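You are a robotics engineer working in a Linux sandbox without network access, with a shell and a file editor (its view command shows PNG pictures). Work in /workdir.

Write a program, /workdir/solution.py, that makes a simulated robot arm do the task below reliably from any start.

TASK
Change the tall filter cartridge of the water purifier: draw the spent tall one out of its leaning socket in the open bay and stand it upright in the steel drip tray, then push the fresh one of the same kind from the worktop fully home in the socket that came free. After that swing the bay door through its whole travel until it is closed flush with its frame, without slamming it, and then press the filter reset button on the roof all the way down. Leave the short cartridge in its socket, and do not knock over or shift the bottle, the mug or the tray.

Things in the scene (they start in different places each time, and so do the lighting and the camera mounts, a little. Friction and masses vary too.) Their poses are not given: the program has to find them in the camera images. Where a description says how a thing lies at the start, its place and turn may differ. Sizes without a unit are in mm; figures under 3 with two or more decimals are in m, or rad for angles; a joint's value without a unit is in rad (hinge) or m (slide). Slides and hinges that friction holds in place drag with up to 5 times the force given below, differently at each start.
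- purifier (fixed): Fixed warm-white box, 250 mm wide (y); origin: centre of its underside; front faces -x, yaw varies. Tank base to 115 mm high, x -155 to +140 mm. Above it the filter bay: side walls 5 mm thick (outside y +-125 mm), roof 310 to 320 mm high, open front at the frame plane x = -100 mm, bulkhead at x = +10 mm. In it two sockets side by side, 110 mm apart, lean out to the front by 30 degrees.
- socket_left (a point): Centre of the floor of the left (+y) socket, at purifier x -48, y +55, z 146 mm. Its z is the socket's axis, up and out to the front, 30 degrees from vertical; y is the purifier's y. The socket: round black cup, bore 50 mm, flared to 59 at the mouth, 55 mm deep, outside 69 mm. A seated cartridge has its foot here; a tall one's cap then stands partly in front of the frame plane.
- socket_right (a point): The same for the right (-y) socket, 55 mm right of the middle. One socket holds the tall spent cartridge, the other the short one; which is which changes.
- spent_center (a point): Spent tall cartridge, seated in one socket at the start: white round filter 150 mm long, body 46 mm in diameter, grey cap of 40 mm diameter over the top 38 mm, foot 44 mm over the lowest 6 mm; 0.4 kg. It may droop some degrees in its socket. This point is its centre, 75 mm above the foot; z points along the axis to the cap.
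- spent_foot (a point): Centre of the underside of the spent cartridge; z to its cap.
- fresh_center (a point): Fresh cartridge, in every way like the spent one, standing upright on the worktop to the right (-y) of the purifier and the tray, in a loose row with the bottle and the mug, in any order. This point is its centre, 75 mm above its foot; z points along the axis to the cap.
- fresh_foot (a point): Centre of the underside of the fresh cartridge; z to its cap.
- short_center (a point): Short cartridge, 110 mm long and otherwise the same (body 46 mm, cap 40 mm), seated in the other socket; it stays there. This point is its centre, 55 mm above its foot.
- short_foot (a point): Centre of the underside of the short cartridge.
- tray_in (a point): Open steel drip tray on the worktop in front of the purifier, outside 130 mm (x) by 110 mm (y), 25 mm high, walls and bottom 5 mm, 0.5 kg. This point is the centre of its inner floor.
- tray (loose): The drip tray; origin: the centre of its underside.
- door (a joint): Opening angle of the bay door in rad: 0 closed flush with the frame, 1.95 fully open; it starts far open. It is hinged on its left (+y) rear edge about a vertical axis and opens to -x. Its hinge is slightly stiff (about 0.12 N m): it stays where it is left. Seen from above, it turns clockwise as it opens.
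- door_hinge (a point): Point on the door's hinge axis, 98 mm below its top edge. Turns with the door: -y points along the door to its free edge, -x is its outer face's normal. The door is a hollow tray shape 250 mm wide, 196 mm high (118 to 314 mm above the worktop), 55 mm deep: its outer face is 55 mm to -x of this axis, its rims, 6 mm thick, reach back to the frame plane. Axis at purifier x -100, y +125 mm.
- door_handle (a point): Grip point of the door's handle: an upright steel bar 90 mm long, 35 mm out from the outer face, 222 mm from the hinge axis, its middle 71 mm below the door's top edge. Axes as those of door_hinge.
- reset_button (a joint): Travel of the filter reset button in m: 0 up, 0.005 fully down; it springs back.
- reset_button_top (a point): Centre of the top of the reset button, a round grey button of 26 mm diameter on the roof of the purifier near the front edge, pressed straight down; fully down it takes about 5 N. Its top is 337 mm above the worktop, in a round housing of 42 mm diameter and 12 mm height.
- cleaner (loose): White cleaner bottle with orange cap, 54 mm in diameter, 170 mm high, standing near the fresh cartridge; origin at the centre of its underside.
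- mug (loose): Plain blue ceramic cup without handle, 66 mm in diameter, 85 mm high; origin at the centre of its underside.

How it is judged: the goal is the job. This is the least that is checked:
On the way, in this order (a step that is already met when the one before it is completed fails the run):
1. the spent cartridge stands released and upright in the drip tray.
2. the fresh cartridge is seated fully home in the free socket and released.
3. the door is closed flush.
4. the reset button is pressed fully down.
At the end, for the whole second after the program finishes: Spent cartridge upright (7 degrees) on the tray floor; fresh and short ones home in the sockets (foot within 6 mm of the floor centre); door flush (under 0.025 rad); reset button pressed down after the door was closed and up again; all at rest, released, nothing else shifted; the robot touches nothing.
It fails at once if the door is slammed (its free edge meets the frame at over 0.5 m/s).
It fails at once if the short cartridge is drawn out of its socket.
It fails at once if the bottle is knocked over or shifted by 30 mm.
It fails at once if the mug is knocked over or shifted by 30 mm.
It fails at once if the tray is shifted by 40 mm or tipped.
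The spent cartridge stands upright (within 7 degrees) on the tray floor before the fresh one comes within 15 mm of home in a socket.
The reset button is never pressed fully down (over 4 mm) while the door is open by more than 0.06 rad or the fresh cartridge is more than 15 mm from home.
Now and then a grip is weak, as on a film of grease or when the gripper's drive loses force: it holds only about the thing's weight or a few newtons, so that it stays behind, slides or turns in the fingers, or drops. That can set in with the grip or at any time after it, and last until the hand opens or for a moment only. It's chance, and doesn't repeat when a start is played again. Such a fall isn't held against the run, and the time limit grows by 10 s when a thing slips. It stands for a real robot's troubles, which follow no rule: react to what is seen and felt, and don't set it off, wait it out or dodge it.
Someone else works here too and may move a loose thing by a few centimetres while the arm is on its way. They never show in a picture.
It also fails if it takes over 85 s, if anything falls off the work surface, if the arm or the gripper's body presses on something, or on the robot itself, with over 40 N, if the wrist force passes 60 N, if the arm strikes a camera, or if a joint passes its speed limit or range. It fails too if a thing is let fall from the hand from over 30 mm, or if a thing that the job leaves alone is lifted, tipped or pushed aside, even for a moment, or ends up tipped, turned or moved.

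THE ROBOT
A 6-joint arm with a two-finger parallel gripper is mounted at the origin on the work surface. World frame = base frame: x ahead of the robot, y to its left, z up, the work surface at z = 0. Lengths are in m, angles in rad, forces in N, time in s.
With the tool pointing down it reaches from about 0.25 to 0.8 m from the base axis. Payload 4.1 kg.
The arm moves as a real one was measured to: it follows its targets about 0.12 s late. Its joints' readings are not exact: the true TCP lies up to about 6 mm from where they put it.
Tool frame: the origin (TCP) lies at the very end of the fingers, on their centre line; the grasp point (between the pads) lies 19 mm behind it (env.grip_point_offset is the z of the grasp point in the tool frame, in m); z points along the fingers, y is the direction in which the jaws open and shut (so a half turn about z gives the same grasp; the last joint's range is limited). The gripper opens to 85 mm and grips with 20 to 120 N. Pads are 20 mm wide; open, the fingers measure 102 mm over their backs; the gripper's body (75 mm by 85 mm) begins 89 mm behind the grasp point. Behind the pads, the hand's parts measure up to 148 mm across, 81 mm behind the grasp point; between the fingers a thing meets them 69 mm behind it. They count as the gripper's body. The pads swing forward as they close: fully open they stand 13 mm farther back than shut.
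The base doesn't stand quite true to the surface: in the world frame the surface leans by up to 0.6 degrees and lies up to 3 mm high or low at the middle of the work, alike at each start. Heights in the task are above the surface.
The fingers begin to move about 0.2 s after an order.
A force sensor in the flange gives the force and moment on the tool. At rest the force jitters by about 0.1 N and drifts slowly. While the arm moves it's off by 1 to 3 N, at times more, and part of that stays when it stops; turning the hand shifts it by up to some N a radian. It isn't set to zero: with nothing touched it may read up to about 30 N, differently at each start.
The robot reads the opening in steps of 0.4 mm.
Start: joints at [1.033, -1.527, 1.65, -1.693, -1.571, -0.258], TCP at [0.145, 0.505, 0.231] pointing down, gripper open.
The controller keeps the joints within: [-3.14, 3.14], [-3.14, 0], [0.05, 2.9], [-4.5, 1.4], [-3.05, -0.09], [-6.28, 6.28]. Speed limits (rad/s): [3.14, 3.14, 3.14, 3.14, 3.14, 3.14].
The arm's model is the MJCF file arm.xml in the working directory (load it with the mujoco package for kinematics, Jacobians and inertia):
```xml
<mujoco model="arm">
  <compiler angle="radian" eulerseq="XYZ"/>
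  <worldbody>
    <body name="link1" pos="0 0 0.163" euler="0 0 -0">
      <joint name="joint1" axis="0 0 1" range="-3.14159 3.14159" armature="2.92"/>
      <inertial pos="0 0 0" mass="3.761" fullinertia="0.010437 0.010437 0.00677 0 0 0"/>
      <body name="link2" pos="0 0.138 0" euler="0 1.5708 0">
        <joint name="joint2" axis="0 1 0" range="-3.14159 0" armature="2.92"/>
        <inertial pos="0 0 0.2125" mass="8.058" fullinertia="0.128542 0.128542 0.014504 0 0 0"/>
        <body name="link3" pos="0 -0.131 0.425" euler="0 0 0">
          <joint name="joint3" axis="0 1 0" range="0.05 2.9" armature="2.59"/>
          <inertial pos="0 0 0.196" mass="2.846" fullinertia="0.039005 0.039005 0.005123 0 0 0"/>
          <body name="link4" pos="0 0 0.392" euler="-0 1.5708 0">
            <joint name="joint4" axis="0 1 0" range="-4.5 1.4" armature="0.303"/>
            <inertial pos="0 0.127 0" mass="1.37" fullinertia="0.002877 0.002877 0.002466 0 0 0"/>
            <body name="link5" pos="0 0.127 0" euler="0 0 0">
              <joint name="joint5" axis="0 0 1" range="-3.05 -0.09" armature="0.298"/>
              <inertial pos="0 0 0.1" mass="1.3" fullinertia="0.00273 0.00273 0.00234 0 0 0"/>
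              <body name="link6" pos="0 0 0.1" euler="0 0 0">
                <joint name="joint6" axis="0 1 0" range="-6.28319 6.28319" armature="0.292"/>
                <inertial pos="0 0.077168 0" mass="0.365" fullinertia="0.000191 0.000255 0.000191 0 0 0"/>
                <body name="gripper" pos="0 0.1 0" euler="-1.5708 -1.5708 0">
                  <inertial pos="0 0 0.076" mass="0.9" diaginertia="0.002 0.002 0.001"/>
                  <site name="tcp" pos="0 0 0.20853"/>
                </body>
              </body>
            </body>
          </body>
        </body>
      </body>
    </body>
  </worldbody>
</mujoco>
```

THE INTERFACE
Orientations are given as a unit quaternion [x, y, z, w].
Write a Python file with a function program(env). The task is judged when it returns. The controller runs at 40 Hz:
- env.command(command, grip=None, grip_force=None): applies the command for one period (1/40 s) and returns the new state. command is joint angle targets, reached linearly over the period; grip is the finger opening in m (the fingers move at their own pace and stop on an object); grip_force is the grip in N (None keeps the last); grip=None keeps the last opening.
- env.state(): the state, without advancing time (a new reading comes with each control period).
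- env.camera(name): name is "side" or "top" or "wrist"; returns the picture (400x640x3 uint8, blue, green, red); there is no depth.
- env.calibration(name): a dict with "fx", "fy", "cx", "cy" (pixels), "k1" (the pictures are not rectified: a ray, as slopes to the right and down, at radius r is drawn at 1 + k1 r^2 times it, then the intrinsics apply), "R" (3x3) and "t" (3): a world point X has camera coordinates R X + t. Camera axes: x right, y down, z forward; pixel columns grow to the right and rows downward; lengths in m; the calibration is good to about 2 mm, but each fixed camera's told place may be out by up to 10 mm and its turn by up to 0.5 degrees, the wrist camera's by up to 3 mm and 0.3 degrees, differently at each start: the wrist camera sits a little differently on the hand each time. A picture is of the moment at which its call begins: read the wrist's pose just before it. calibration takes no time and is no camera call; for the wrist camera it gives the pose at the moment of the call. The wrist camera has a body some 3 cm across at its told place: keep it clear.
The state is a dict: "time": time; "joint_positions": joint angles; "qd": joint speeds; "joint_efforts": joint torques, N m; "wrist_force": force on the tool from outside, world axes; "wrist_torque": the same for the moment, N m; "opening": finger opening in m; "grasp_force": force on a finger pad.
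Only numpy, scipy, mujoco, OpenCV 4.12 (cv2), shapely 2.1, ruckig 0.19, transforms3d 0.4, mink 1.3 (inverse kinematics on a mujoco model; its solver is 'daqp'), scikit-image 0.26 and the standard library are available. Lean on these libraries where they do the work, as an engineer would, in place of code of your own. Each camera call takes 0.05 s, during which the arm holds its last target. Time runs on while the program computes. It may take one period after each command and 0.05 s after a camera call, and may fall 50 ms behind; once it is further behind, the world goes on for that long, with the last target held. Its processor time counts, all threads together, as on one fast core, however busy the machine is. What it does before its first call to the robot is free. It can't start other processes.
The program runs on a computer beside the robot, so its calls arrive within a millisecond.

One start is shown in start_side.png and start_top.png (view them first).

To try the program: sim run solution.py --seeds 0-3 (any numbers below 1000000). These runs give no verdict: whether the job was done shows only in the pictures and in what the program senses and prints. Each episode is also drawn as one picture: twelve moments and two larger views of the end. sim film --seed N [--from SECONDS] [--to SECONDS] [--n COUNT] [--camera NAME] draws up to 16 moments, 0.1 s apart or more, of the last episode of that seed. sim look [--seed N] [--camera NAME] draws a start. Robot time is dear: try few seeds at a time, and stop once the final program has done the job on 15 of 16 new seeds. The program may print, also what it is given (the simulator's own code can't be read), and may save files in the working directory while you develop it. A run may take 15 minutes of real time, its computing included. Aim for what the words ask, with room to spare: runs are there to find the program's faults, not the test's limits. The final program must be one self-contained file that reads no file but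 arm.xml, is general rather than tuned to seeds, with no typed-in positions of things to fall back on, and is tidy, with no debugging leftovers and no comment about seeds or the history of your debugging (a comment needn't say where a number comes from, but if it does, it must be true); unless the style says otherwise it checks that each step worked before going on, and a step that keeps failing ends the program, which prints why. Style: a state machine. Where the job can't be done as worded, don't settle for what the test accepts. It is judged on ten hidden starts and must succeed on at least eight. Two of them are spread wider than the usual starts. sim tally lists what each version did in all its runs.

View /workdir/start_side.png

View /workdir/start_top.png

```bash
cd /workdir; ls -la; sim --help; cat arm.xml | head -5; nproc; python -V
```

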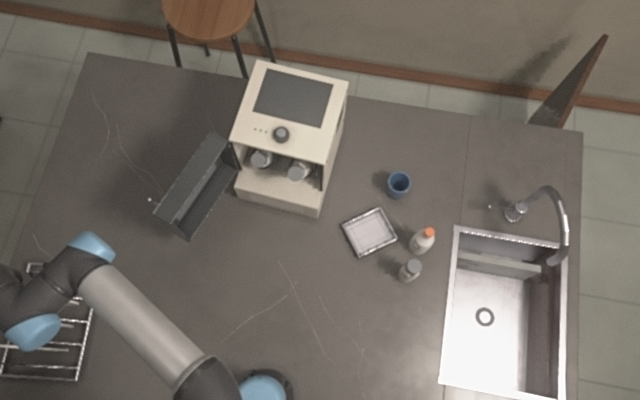

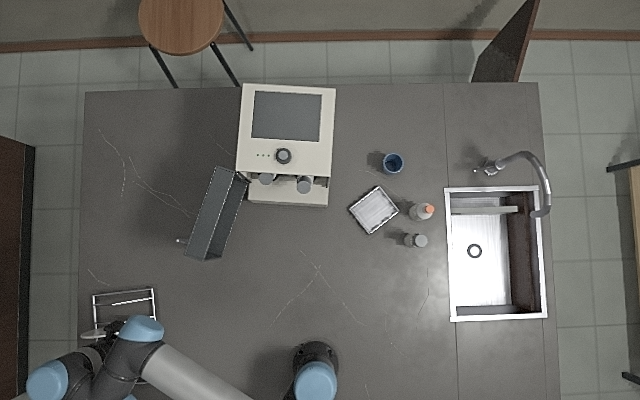

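```text
total 664
drwxr-xr-x  3 agent agent   4096 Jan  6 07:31 .
drwxr-xr-x 23 root  root    4096 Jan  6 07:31 ..
-rw-r--r--  1 agent agent   1909 Jan  1  1970 arm.xml
drwxr-xr-x  2 agent agent   4096 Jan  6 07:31 pics
-rw-r--r--  1 agent agent 306712 Jan  1  1970 start_side.png
-rw-r--r--  1 agent agent 352516 Jan  1  1970 start_top.png
usage: sim [-h] {run,look,film,tally} ...

positional arguments:
  {run,look,film,tally}

options:
  -h, --help            show this help message and exit
<mujoco model="arm">
  <compiler angle="radian" eulerseq="XYZ"/>
  <worldbody>
    <body name="link1" pos="0 0 0.163" euler="0 0 -0">
      <joint name="joint1" axis="0 0 1" range="-3.14159 3.14159" armature="2.92"/>
4
Python 3.13.15
```

```bash
cd /workdir; for c in run look film tally; do sim $c --help; done; ls pics; sim tally
```

```bash
cd /workdir; time sim look --seed 1; sim look --seed 1 --camera wrist; ls pics; pip list 2>/dev/null
```

```text
usage: sim run [-h] [--seeds SEEDS] [--film] program

positional arguments:
  program

options:
  -h, --help     show this help message and exit
  --seeds SEEDS
  --film
usage: sim look [-h] [--seed SEED] [--camera CAMERA]

options:
  -h, --help       show this help message and exit
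  --seed SEED
  --camera CAMERA
usage: sim film [-h] [--seed SEED] [--from START] [--to STOP] [--n N]
                [--camera CAMERA]

options:
  -h, --help       show this help message and exit
  --seed SEED
  --from START
  --to STOP
  --n N
  --camera CAMERA
usage: sim tally [-h] [program]

positional arguments:
  program

options:
  -h, --help  show this help message and exit
no runs yet
```

```text
picture: /workdir/pics/look_1.png
picture: /workdir/pics/look_2.png
look_1.png
look_2.png

real	0m1.627s
user	0m0.022s
sys	0m0.000s
```

View /workdir/pics/look_1.png

View /workdir/pics/look_2.png

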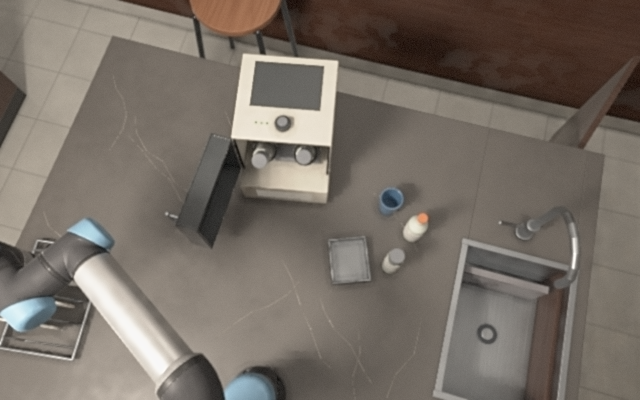

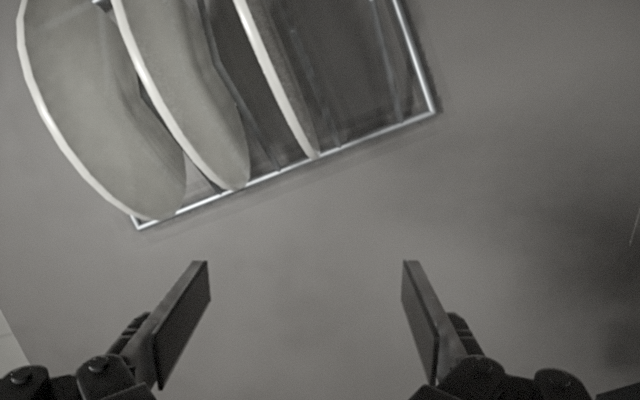

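```bash
cd /workdir; mkdir -p dev data; cat > dev/probe0.py <<'E'
import numpy as np, pickle, time, mujoco
def program(env):
    np.set_printoptions(precision=4,suppress=True)
    s=env.state(); print(s); print(env.grip_point_offset, [a for a in dir(env) if not a.startswith('_')])
    m=mujoco.MjModel.from_xml_path('arm.xml'); d=mujoco.MjData(m); d.qpos[:]=s['joint_positions']; mujoco.mj_forward(m,d)
    p=d.site_xpos[0]; R=d.site_xmat[0].reshape(3,3); print(p,R)
    out={}
    for c in ['side','top','wrist']:
        k=env.calibration(c); im=env.camera(c); out[c]=(k,im)
        Rc=np.array(k['R']); C=-Rc.T@np.array(k['t'])
        print(c,{a:k[a] for a in k if a not in 'Rt'},C,Rc)
        if c=='wrist': print('in tool',R.T@(C-p), R.T@Rc.T)
    pickle.dump(out,open('data/p0_%d.pkl'%int(time.time()*1000),'wb'))
E
sim run dev/probe0.py --seeds 0-1; ls data pics
```

```bash
cd /workdir; for s in 2 3 4 5 6 7 8 9; do sim look --seed $s --camera top; done; ls pics
```

```text
seed 0: ran (1.45 s)
  peaks (forces smoothed over 0.04 s; joint_speed as a share of its limit): {'wrist_N': 0.04, 'joint_speed': 0.0}
  printed:
    {'time': 0.0, 'joint_positions': array([ 1.0329, -1.5271,  1.6496, -1.6932, -1.5708, -0.2581]), 'qd': array([ 0.0007, -0.0005, -0.0017, -0.0012, -0.0016, -0.    ]), 'joint_efforts': array([ -0.105 , -24.5273, -22.9538,  -2.589 ,  -0.0257,   0.0259]), 'wrist_force': array([  5.119 ,   9.734 , -16.2978]), 'wrist_torque': array([ 0.2501, -0.3082, -0.1042]), 'grasp_force': 0.0, 'opening': 0.085275}
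    -0.0188 ['PlanningError', 'calibration', 'camera', 'command', 'grip_point_offset', 'state']
    [0.145  0.5046 0.2311] [[ 0.2761  0.9611 -0.0001]
     [ 0.9611 -0.2761 -0.0001]
     [-0.0001 -0.     -1.    ]]
    side {'fx': 520.3045456097217, 'fy': 520.3045456097217, 'cx': 313.7500681521571, 'cy': 200.95720739856753, 'k1': 0.0570428156824566} [ 0.1005 -0.1313  1.5046] [[ 0.2235 -0.9747 -0.0096]
     [-0.9273 -0.2096 -0.31  ]
     [ 0.3002  0.0782 -0.9507]]
    top {'fx': 397.69870273100605, 'fy': 397.69870273100605, 'cx': 322.18065451054593, 'cy': 202.42738950409998, 'k1': -0.04957178512524267} [ 0.3998 -0.0267  1.3573] [[ 0.0082 -1.     -0.0016]
     [-0.9947 -0.008  -0.1023]
     [ 0.1022  0.0024 -0.9948]]
    wrist {'fx': 430.99618030359625, 'fy': 430.99618030359625, 'cx': 328.64190471377304, 'cy': 207.28288319339615, 'k1': -0.08444088912984549} [0.1755 0.5786 0.4216] [[ 0.9613 -0.2756  0.0001]
     [-0.2656 -0.9263  0.2672]
     [-0.0735 -0.2569 -0.9636]]
    in tool [ 0.0796  0.0089 -0.1904] [[ 0.0005 -0.9637 -0.2671]
     [ 1.      0.0005  0.0003]
     [-0.0002 -0.2671  0.9637]]
seed 1: ran (1.45 s)
  peaks (forces smoothed over 0.04 s; joint_speed as a share of its limit): {'wrist_N': 0.04, 'joint_speed': 0.0}
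  printed:
    {'time': 0.0, 'joint_positions': array([ 1.0329, -1.5271,  1.6496, -1.6932, -1.5708, -0.2581]), 'qd': array([-0.0005,  0.0003, -0.0014, -0.0005,  0.0018,  0.0015]), 'joint_efforts': array([ -0.0909, -24.6121, -22.9218,  -2.5794,   0.0458,   0.0602]), 'wrist_force': array([ 1.4206, -9.3544, -4.2046]), 'wrist_torque': array([-0.0942,  0.0388, -0.0989]), 'grasp_force': 0.0, 'opening': 0.085275}
    -0.0188 ['PlanningError', 'calibration', 'camera', 'command', 'grip_point_offset', 'state']
    [0.145  0.5046 0.2311] [[ 0.2762  0.9611 -0.    ]
     [ 0.9611 -0.2762 -0.0001]
     [-0.0001 -0.     -1.    ]]
    side {'fx': 520.3045456097217, 'fy': 520.3045456097217, 'cx': 313.7500681521571, 'cy': 200.95720739856753, 'k1': 0.0570428156824566} [ 0.1171 -0.1343  1.5008] [[ 0.2638 -0.9646 -0.0039]
     [-0.9217 -0.2509 -0.2958]
     [ 0.2843  0.0817 -0.9553]]
    top {'fx': 397.69870273100605, 'fy': 397.69870273100605, 'cx': 322.18065451054593, 'cy': 202.42738950409998, 'k1': -0.04957178512524267} [ 0.3941 -0.0045  1.3361] [[ 0.0145 -0.9996  0.0221]
     [-0.9942 -0.0168 -0.106 ]
     [ 0.1063 -0.0204 -0.9941]]
    wrist {'fx': 430.99618030359625, 'fy': 430.99618030359625, 'cx': 328.64190471377304, 'cy': 207.28288319339615, 'k1': -0.08444088912984549} [0.1755 0.5786 0.4216] [[ 0.9613 -0.2756  0.0001]
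     [-0.2656 -0.9263  0.2672]
     [-0.0735 -0.2569 -0.9636]]
    in tool [ 0.0796  0.0089 -0.1904] [[ 0.0006 -0.9637 -0.2671]
     [ 1.      0.0005  0.0003]
     [-0.0002 -0.2671  0.9637]]
2 run
data:
p0_1799220747243.pkl
p0_1799220747746.pkl

pics:
look_1.png
look_2.png
```

```text
picture: /workdir/pics/look_3.png
picture: /workdir/pics/look_4.png
picture: /workdir/pics/look_5.png
picture: /workdir/pics/look_6.png
picture: /workdir/pics/look_7.png
picture: /workdir/pics/look_8.png
picture: /workdir/pics/look_9.png
picture: /workdir/pics/look_10.png
look_1.png
look_10.png
look_2.png
look_3.png
look_4.png
look_5.png
look_6.png
look_7.png
look_8.png
look_9.png
```

```bash
cd /workdir; python -c "
import cv2,numpy as np
ims=[cv2.resize(cv2.imread(f'pics/look_{i}.png')[50:330,130:500],None,fx=1.7,fy=1.7,interpolation=cv2.INTER_CUBIC) for i in range(3,11)]
ims.append(cv2.resize(cv2.imread('start_top.png')[50:330,130:500],None,fx=1.7,fy=1.7,interpolation=cv2.INTER_CUBIC))
cv2.imwrite('data/m.png',np.vstack([np.hstack(ims[i:i+3]) for i in (0,3,6)]))"
```

View /workdir/data/m.png

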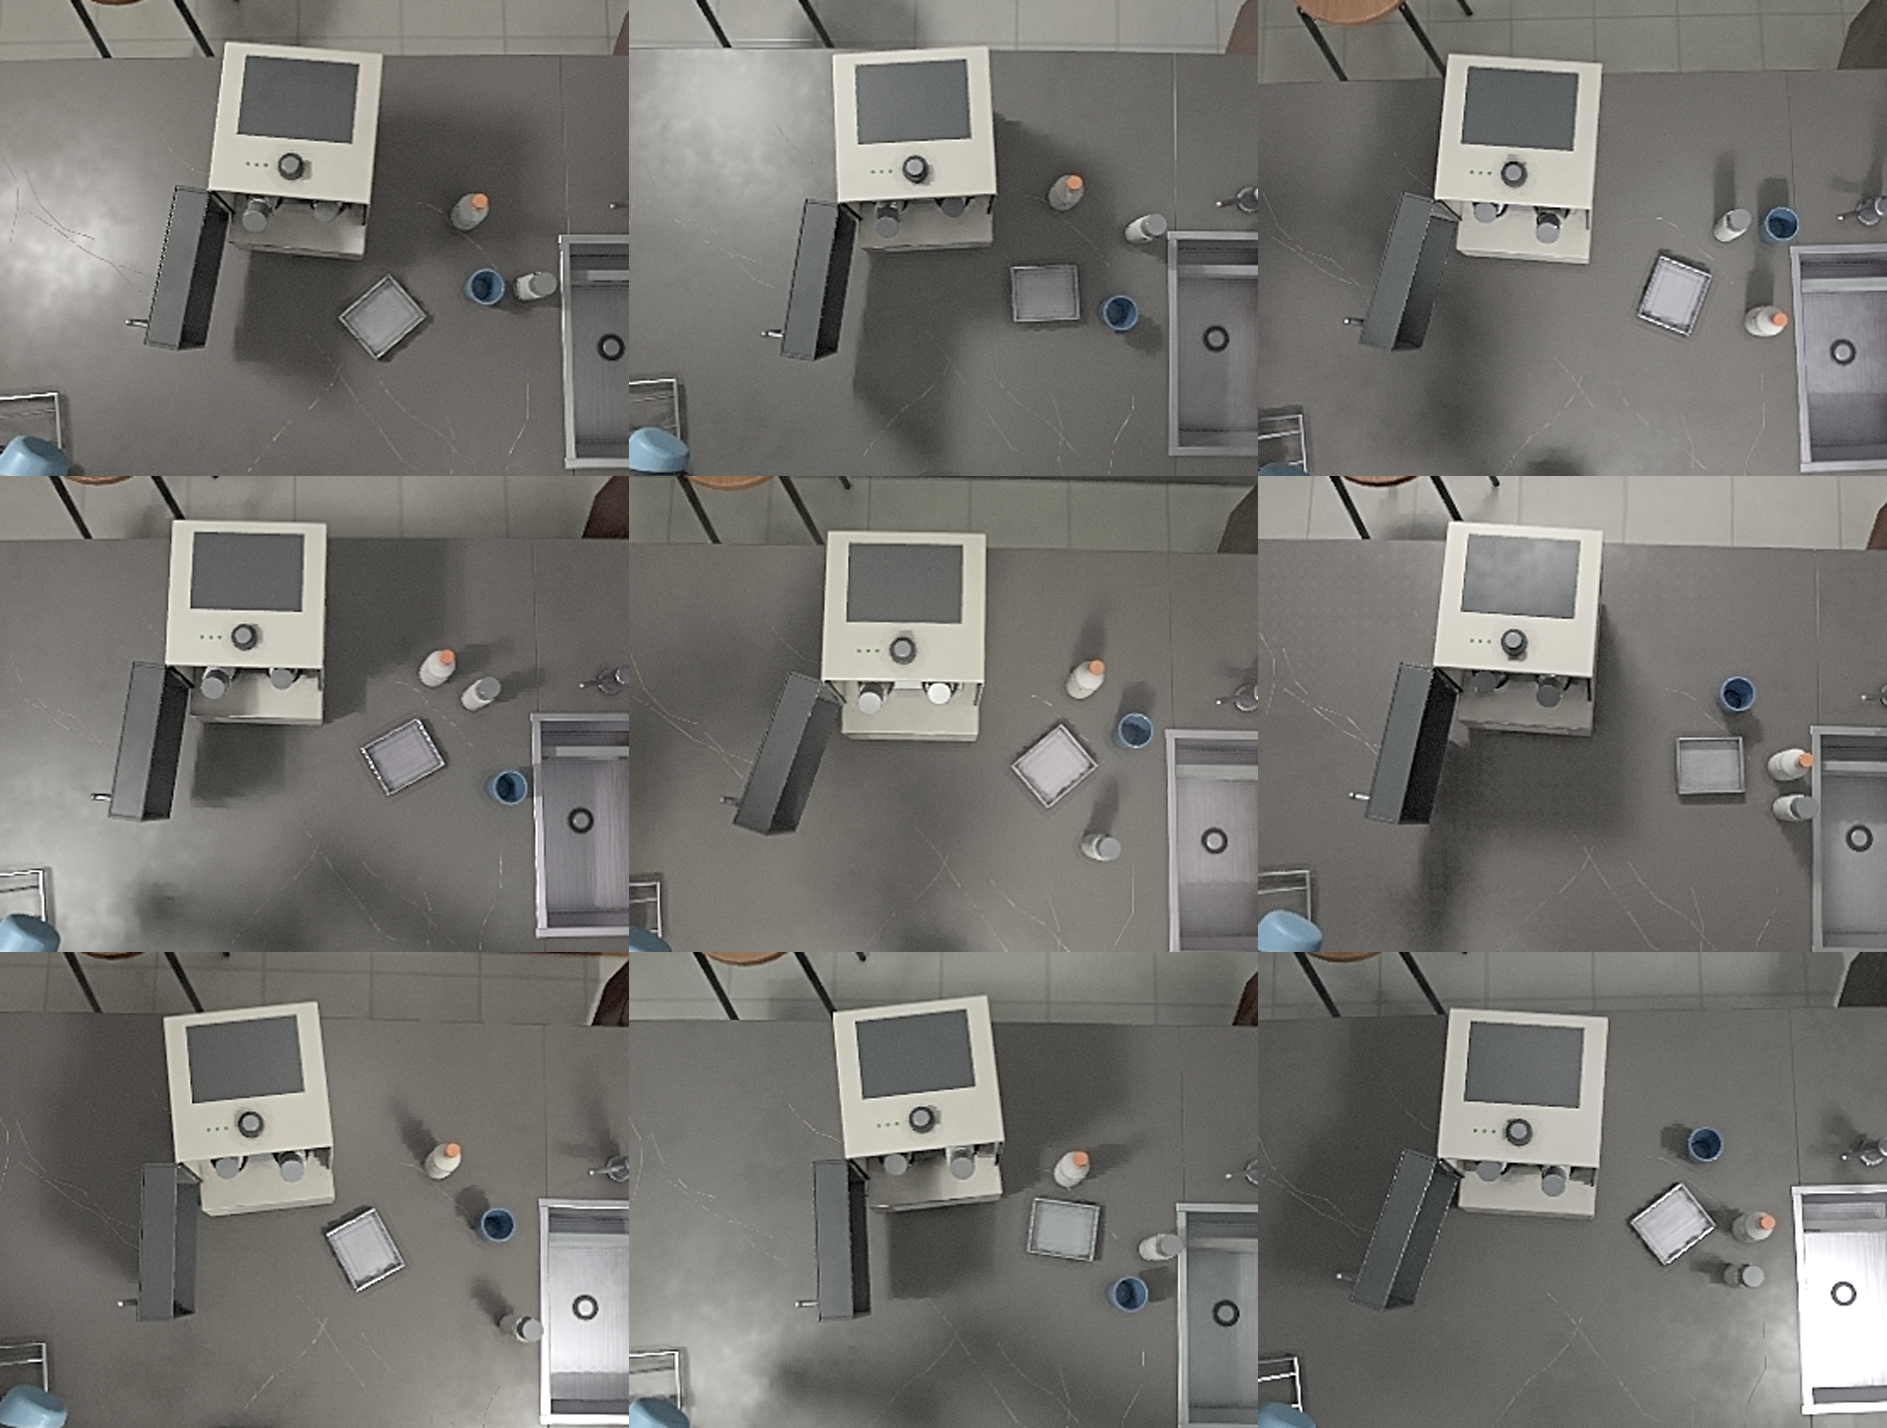

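```bash
cd /workdir; cat > dev/t0.py <<'E'
import pickle,glob,cv2,numpy as np
out=[]
for f in sorted(glob.glob('data/p0_*')):
    D=pickle.load(open(f,'rb'))
    for c in ['top','side']:
        k,im=D[c]
        xs=np.arange(0.95,0.5,-0.001); ys=np.arange(0.33,-0.12,-0.001)
        X,Y=np.meshgrid(xs,ys,indexing='ij'); P=np.stack([X,Y,0*X+0.32],-1)@np.array(k['R']).T+k['t']
        u=P[...,:2]/P[...,2:]; u=u*(1+k['k1']*(u**2).sum(-1,keepdims=True))
        out.append(cv2.remap(im,(u[...,0]*k['fx']+k['cx']).astype('f4'),(u[...,1]*k['fy']+k['cy']).astype('f4'),cv2.INTER_CUBIC))
cv2.imwrite('data/m.png',np.vstack([np.hstack(out[:2]),np.hstack(out[2:])]))
E
python dev/t0.py
```

View /workdir/data/m.png

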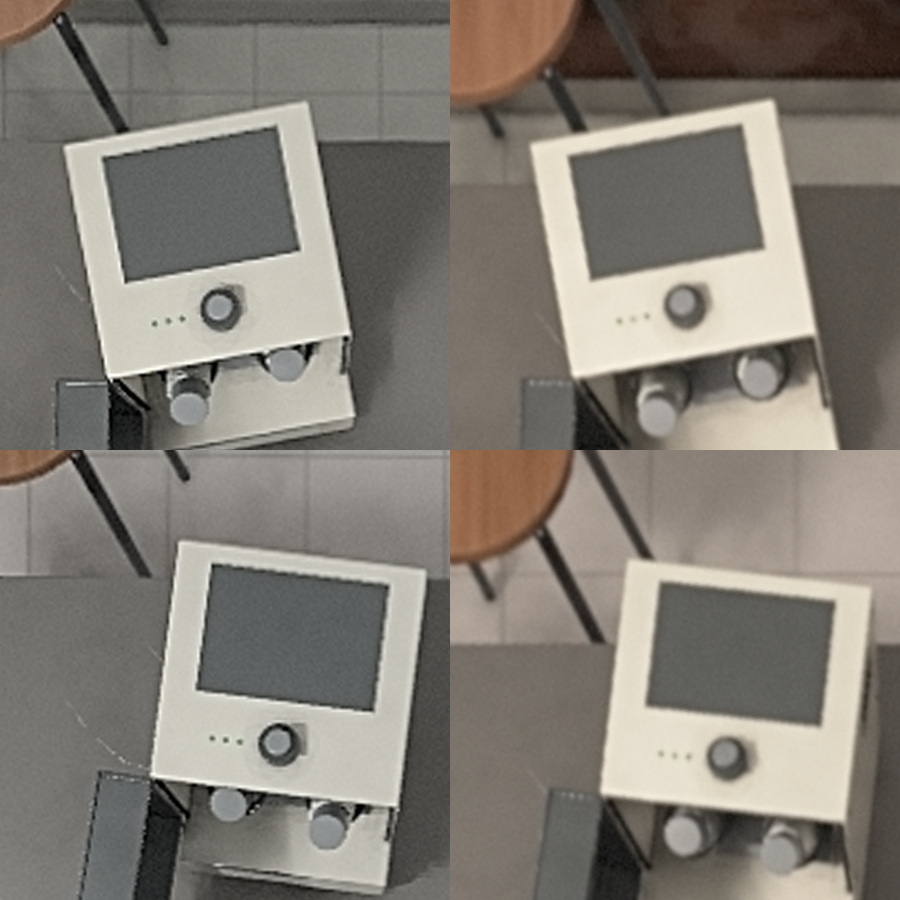

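```bash
cd /workdir; cat > dev/core.py <<'E'
import cv2, mink, mujoco, numpy as np, ruckig
from scipy.spatial.transform import Rotation
DT=0.025
def pose(p=(0,0,0),R=None):
    T=np.eye(4); T[:3,3]=p
    if R is not None: T[:3,:3]=R
    return T
def rot(ax,a): return Rotation.from_euler(ax,a).as_matrix()
def apply(T,p): return np.asarray(p)@T[:3,:3].T+T[:3,3]
class View:
    def __init__(s,k,im):
        s.image=im; s.k=k; s.R=np.array(k['R']); s.t=np.array(k['t']); s.centre=-s.R.T@s.t
    def project(s,P):
        k=s.k; c=P@s.R.T+s.t; u=c[...,:2]/c[...,2:]; u=u*(1+k['k1']*(u**2).sum(-1,keepdims=True))
        return u*[k['fx'],k['fy']]+[k['cx'],k['cy']]
    def sample(s,im,P):
        return cv2.remap(im,s.project(P).astype('f4'),None,cv2.INTER_LINEAR)
def roof(view):
    st=0.005; xs=np.arange(0.35,1.05,st); ys=np.arange(-0.35,0.5,st)
    X,Y=np.meshgrid(xs,ys,indexing='ij')
    g=view.sample(cv2.cvtColor(view.image,cv2.COLOR_BGR2GRAY).astype('f4'),np.stack([X,Y,0*X+.32],-1))
    o=np.arange(-38,39)*st; A,B=np.meshgrid(o,o,indexing='ij'); best=(-9,)
    for yaw in np.radians(np.arange(-36,37,2)):
        x=A*np.cos(yaw)+B*np.sin(yaw)+.02; y=-A*np.sin(yaw)+B*np.cos(yaw)
        t=((abs(x-.02)<.12)&(abs(y)<.125)&~((abs(x-.055)<.065)&(abs(y)<.09))&(np.hypot(x+.055,y)>.021)).astype('f4')
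        m=((x>-.1)&(x<.15)&(abs(y)<.145)).astype('f4'); t=(t-t[m>0].mean())*m
        r=cv2.matchTemplate(g,t,cv2.TM_CCORR); i,j=np.unravel_index(r.argmax(),r.shape)
        best=max(best,(r[i,j],xs[i+38]-.02*np.cos(yaw),ys[j+38]-.02*np.sin(yaw),yaw))
    return best[1:]
class Arm:
    def __init__(s,env):
        s.env=env; s.model=mujoco.MjModel.from_xml_path('arm.xml'); s.cfg=mink.Configuration(s.model)
        s.task=mink.FrameTask('tcp','site',1.0,0.3,lm_damping=1e-3); s.lim=[mink.ConfigurationLimit(s.model)]
        s.state=env.state(); s.q=np.array(s.state['joint_positions']); s.target=s.fk(s.q)
    def fk(s,q):
        s.cfg.update(q); return s.cfg.get_transform_frame_to_world('tcp','site').as_matrix()
    def ik(s,T,q):
        s.cfg.update(q); s.task.set_target(mink.SE3.from_matrix(T))
        for _ in range(20):
            if np.abs(s.task.compute_error(s.cfg)).max()<2e-5: break
            s.cfg.integrate_inplace(mink.solve_ik(s.cfg,[s.task],1.0,'daqp',1e-6,limits=s.lim),1.0)
        return s.cfg.q.copy()
    def step(s,T=None,**k):
        if T is not None: s.q=s.ik(T,s.q); s.target=T
        s.state=s.env.command(s.q,**k)
    def wait(s,t,**k):
        for _ in range(int(t/DT)): s.step(**k)
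    def move(s,T,v=0.4):
        T0=s.target; dp=T[:3,3]-T0[:3,3]; dr=Rotation.from_matrix(T[:3,:3]@T0[:3,:3].T).as_rotvec()
        L=max(np.linalg.norm(dp),0.25*np.linalg.norm(dr),1e-4)
        i=ruckig.InputParameter(1); i.target_position=[L]; i.max_velocity=[v]; i.max_acceleration=[1.2]; i.max_jerk=[8]
        tr=ruckig.Trajectory(1); ruckig.Ruckig(1).calculate(i,tr)
        for t in np.arange(DT,tr.duration+DT,DT):
            a=tr.at_time(min(t,tr.duration))[0][0]/L
            s.step(pose(T0[:3,3]+a*dp,Rotation.from_rotvec(a*dr).as_matrix()@T0[:3,:3]))
def down(yaw): return rot('z',yaw)@np.diag([1.,-1,-1])
E
cat dev/core.py > dev/probe1.py; cat >> dev/probe1.py <<'E'
import pickle,time
def program(env):
    np.set_printoptions(precision=4,suppress=True)
    arm=Arm(env); out={}
    def snap(tag,c):
        st=env.state(); k=env.calibration(c); im=env.camera(c); out[tag]=(k,im,arm.fk(st['joint_positions']),st); return View(k,im)
    top=snap('top','top'); snap('side','side'); snap('w0','wrist')
    tag='%05d'%(abs(top.t[0]*1e7)%1e5)
    x,y,yaw=roof(top); print(tag,x,y,yaw,env.state()['time'])
    P=pose((x,y,0),rot('z',yaw)); a=np.array([-.5,0,.866])
    T=arm.target.copy(); T[2,3]=0.42; arm.move(T)
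    Rb=rot('y',-np.pi/6)@down(np.pi)
    arm.move(P@pose(np.array([-.048,0,.146])+a*.29,Rb))
    arm.move(P@pose(np.array([-.048,0,.146])+a*.22,Rb)); arm.wait(.4); snap('A','wrist'); print(arm.q)
    arm.move(P@pose(np.array([-.048,-.055,.146])+a*.19,Rb)); arm.wait(.4); snap('B','wrist')
    arm.move(P@pose(np.array([-.048,.055,.146])+a*.19,Rb)); arm.wait(.4); snap('B2','wrist')
    arm.move(P@pose((-.22,0,.26),rot('y',-np.pi/4)@down(np.pi))); arm.wait(.4); snap('A2','wrist')
    arm.move(pose((.45,-.2,.25),down(np.pi))); arm.wait(.4); snap('C','wrist')
    arm.move(pose((.48,-.35,.23),down(np.pi))); arm.wait(.4); snap('D','wrist')
    snap('top2','top'); snap('side2','side')
    pickle.dump(out,open(f'data/p1_{tag}.pkl','wb'))
E
sim run dev/probe1.py --seeds 0-2
```

```text
seed 0: ran (12.12 s)
  peaks (forces smoothed over 0.04 s; joint_speed as a share of its limit): {'wrist_N': 1.81, 'joint_speed': 0.72}
  printed:
    77971 0.7101095620926349 0.042090569265353435 -0.10471975511965978 0.15
    [-0.151  -1.7942  1.8546 -2.1544 -1.5476 -3.1817]
seed 1: ran (12.07 s)
  peaks (forces smoothed over 0.04 s; joint_speed as a share of its limit): {'wrist_N': 1.81, 'joint_speed': 0.85}
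  printed:
    97095 0.6903038449397562 0.12152703644666184 0.17453292519943295 0.15
    [-0.178  -1.8442  1.8854 -2.1085 -1.3973 -3.45  ]
seed 2: ran (12.1 s)
  peaks (forces smoothed over 0.04 s; joint_speed as a share of its limit): {'wrist_N': 1.81, 'joint_speed': 0.74}
  printed:
    81355 0.7001095620926349 0.052090569265353444 -0.10471975511965978 0.15
    [-0.1286 -1.8145  1.8699 -2.1497 -1.5588 -3.1623]
seed 0 drawn, picture: /workdir/pics/film_5_0.png
seed 1 drawn, picture: /workdir/pics/film_5_1.png
seed 2 drawn, picture: /workdir/pics/film_5_2.png
3 run
```

```bash
cd /workdir; python -c "
import cv2,numpy as np,pickle
for t in ['77971','97095']:
  D=pickle.load(open(f'data/p1_{t}.pkl','rb'))
  ims=[D[k][1] for k in ['A','B','B2','A2','C','D']]
  cv2.imwrite(f'data/m{t}.png',np.vstack([np.hstack(ims[i:i+3]) for i in (0,3)]))
  for k in D: print(k,D[k][3]['wrist_force'].round(2),D[k][3]['wrist_torque'].round(3))
"
```

View /workdir/data/m77971.png

View /workdir/data/m97095.png

View /workdir/pics/film_5_0.png

```text
top [  5.12   9.73 -16.3 ] [ 0.25  -0.308 -0.104]
side [  5.04   9.72 -16.3 ] [ 0.252 -0.311 -0.101]
w0 [  5.1    9.53 -16.25] [ 0.245 -0.307 -0.1  ]
A [ -2.14   3.86 -18.96] [0.385 1.133 0.04 ]
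B [ -1.84   3.54 -19.56] [0.415 1.15  0.027]
B2 [ -1.37   3.54 -19.32] [0.396 1.149 0.042]
A2 [  0.29   3.4  -20.49] [0.453 1.609 0.061]
C [ -2.75   3.28 -16.38] [ 0.257  0.026 -0.029]
D [ -2.72   3.67 -16.24] [ 0.282  0.041 -0.025]
top2 [ -2.89   3.25 -16.53] [ 0.287  0.022 -0.035]
side2 [ -2.47   3.7  -16.35] [ 0.267  0.036 -0.039]
top [ 1.42 -9.35 -4.2 ] [-0.094  0.039 -0.099]
side [ 1.4  -9.33 -3.96] [-0.112  0.025 -0.095]
w0 [ 1.73 -9.41 -4.15] [-0.093  0.035 -0.107]
A [-1.33 -2.04 -3.62] [-0.187  0.796  0.02 ]
B [-1.18 -2.09 -3.  ] [-0.197  0.794  0.03 ]
B2 [-1.11 -2.84 -3.32] [-0.196  0.793  0.041]
A2 [-1.76 -1.98 -3.1 ] [-0.264  1.175  0.034]
C [ 1.54 -1.9  -4.47] [-0.027 -0.07   0.033]
D [ 1.46 -1.92 -4.16] [-0.027 -0.081  0.005]
top2 [ 1.44 -1.88 -4.2 ] [-0.031 -0.083  0.026]
side2 [ 1.48 -2.05 -4.43] [-0.027 -0.087  0.003]
```

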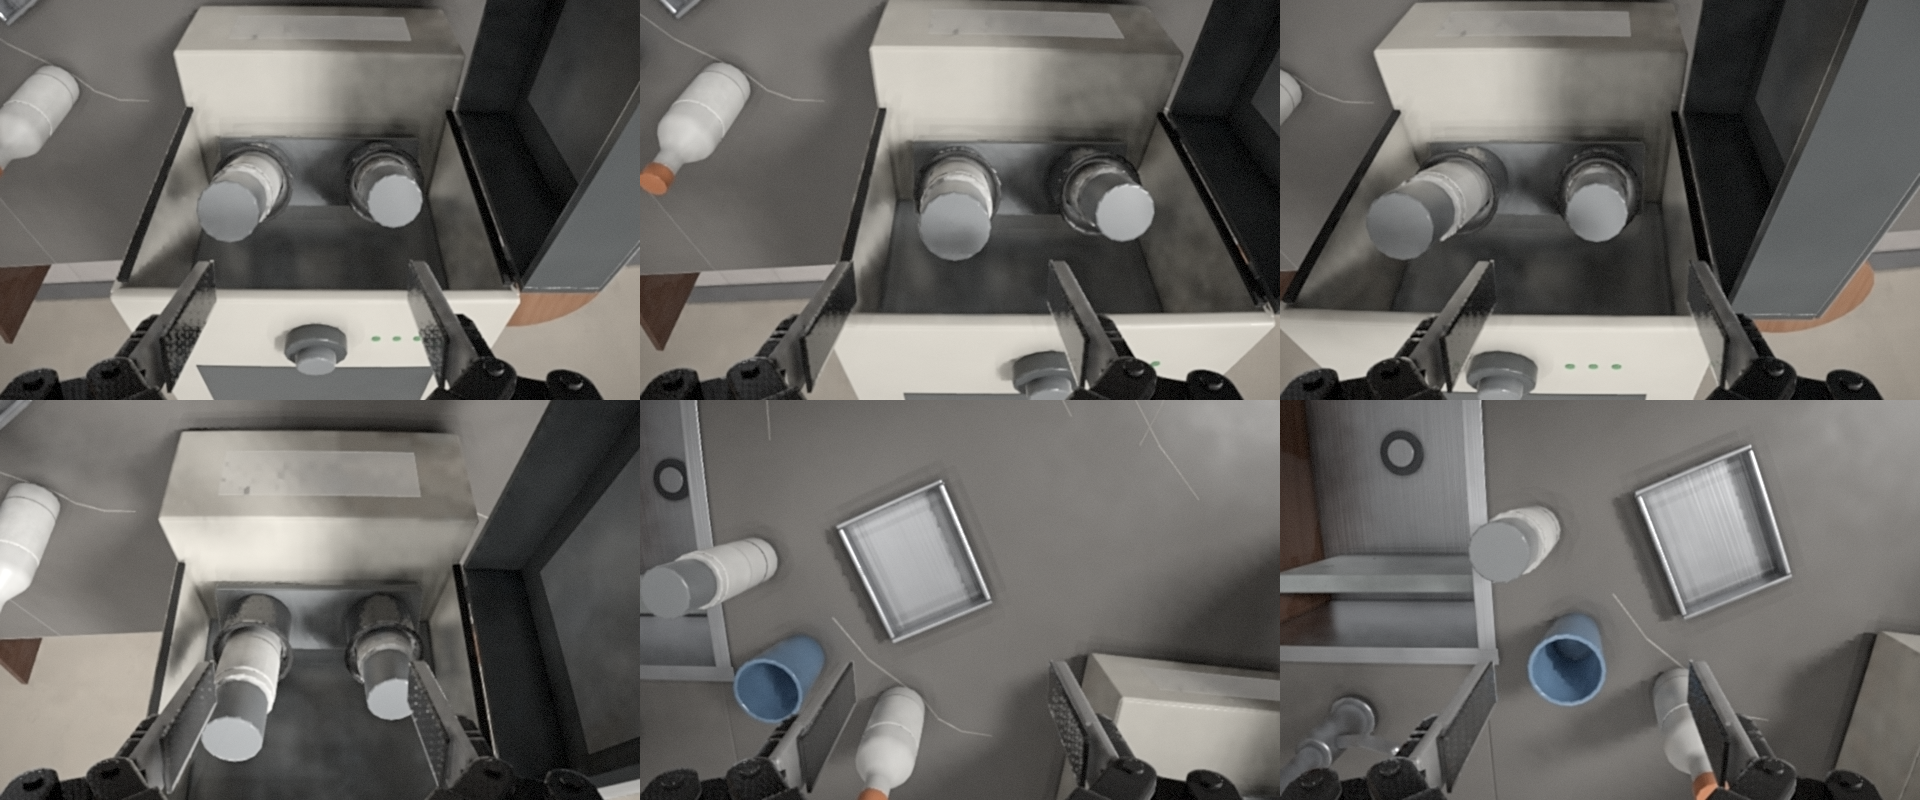

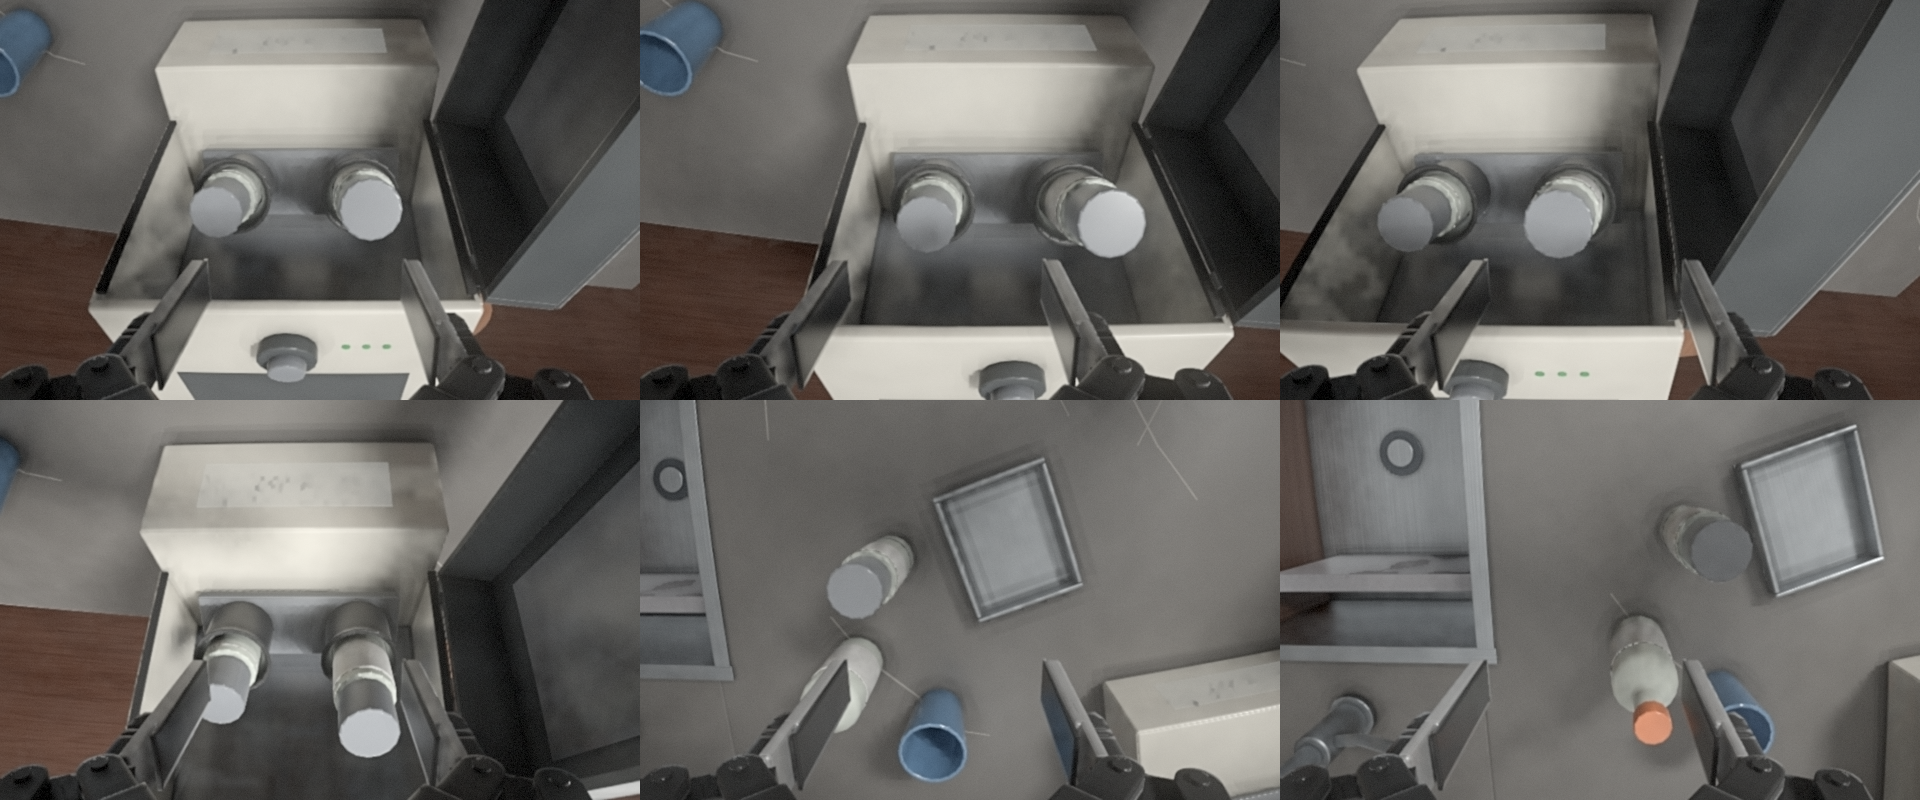

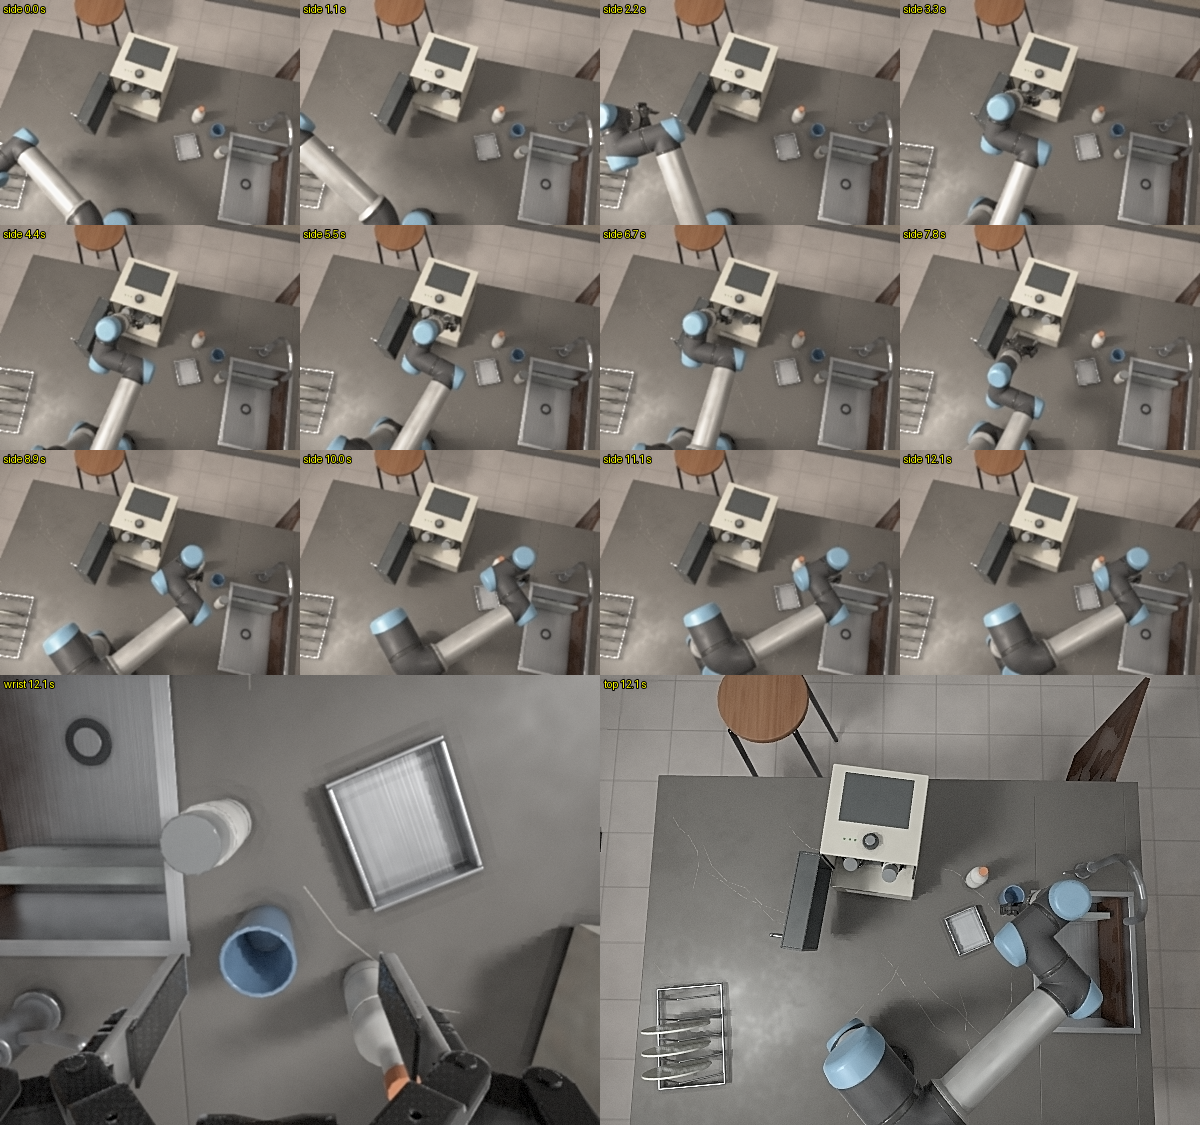

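```bash
cd /workdir; cat > dev/probe2.py <<'E'
import pickle,numpy as np
def program(env):
    out={}
    for c in ['top','side','wrist']:
        st=env.state(); k=env.calibration(c); out[c]=(k,env.camera(c),None,st)
    pickle.dump(out,open('data/p2_%05d.pkl'%(abs(out['top'][0]['t'][0]*1e7)%1e5),'wb'))
E
sim run dev/probe2.py --seeds 3-22 | tail -1
python -c "
import cv2,numpy as np,pickle
D=pickle.load(open('data/p1_77971.pkl','rb'));E=pickle.load(open('data/p1_97095.pkl','rb'))
z=lambda im,x,y:cv2.resize(im[y:y+150,x:x+160],None,fx=4,fy=4,interpolation=cv2.INTER_CUBIC)
cv2.imwrite('data/m.png',np.vstack([np.hstack([z(D['C'][1],0,100),z(D['A2'][1],170,210),z(D['B2'][1],80,130)]),np.hstack([z(E['D'][1],350,80),z(E['w0'][1],100,245),z(E['w0'][1],360,245)])]))"
```

View /workdir/data/m.png

```text
20 run
```

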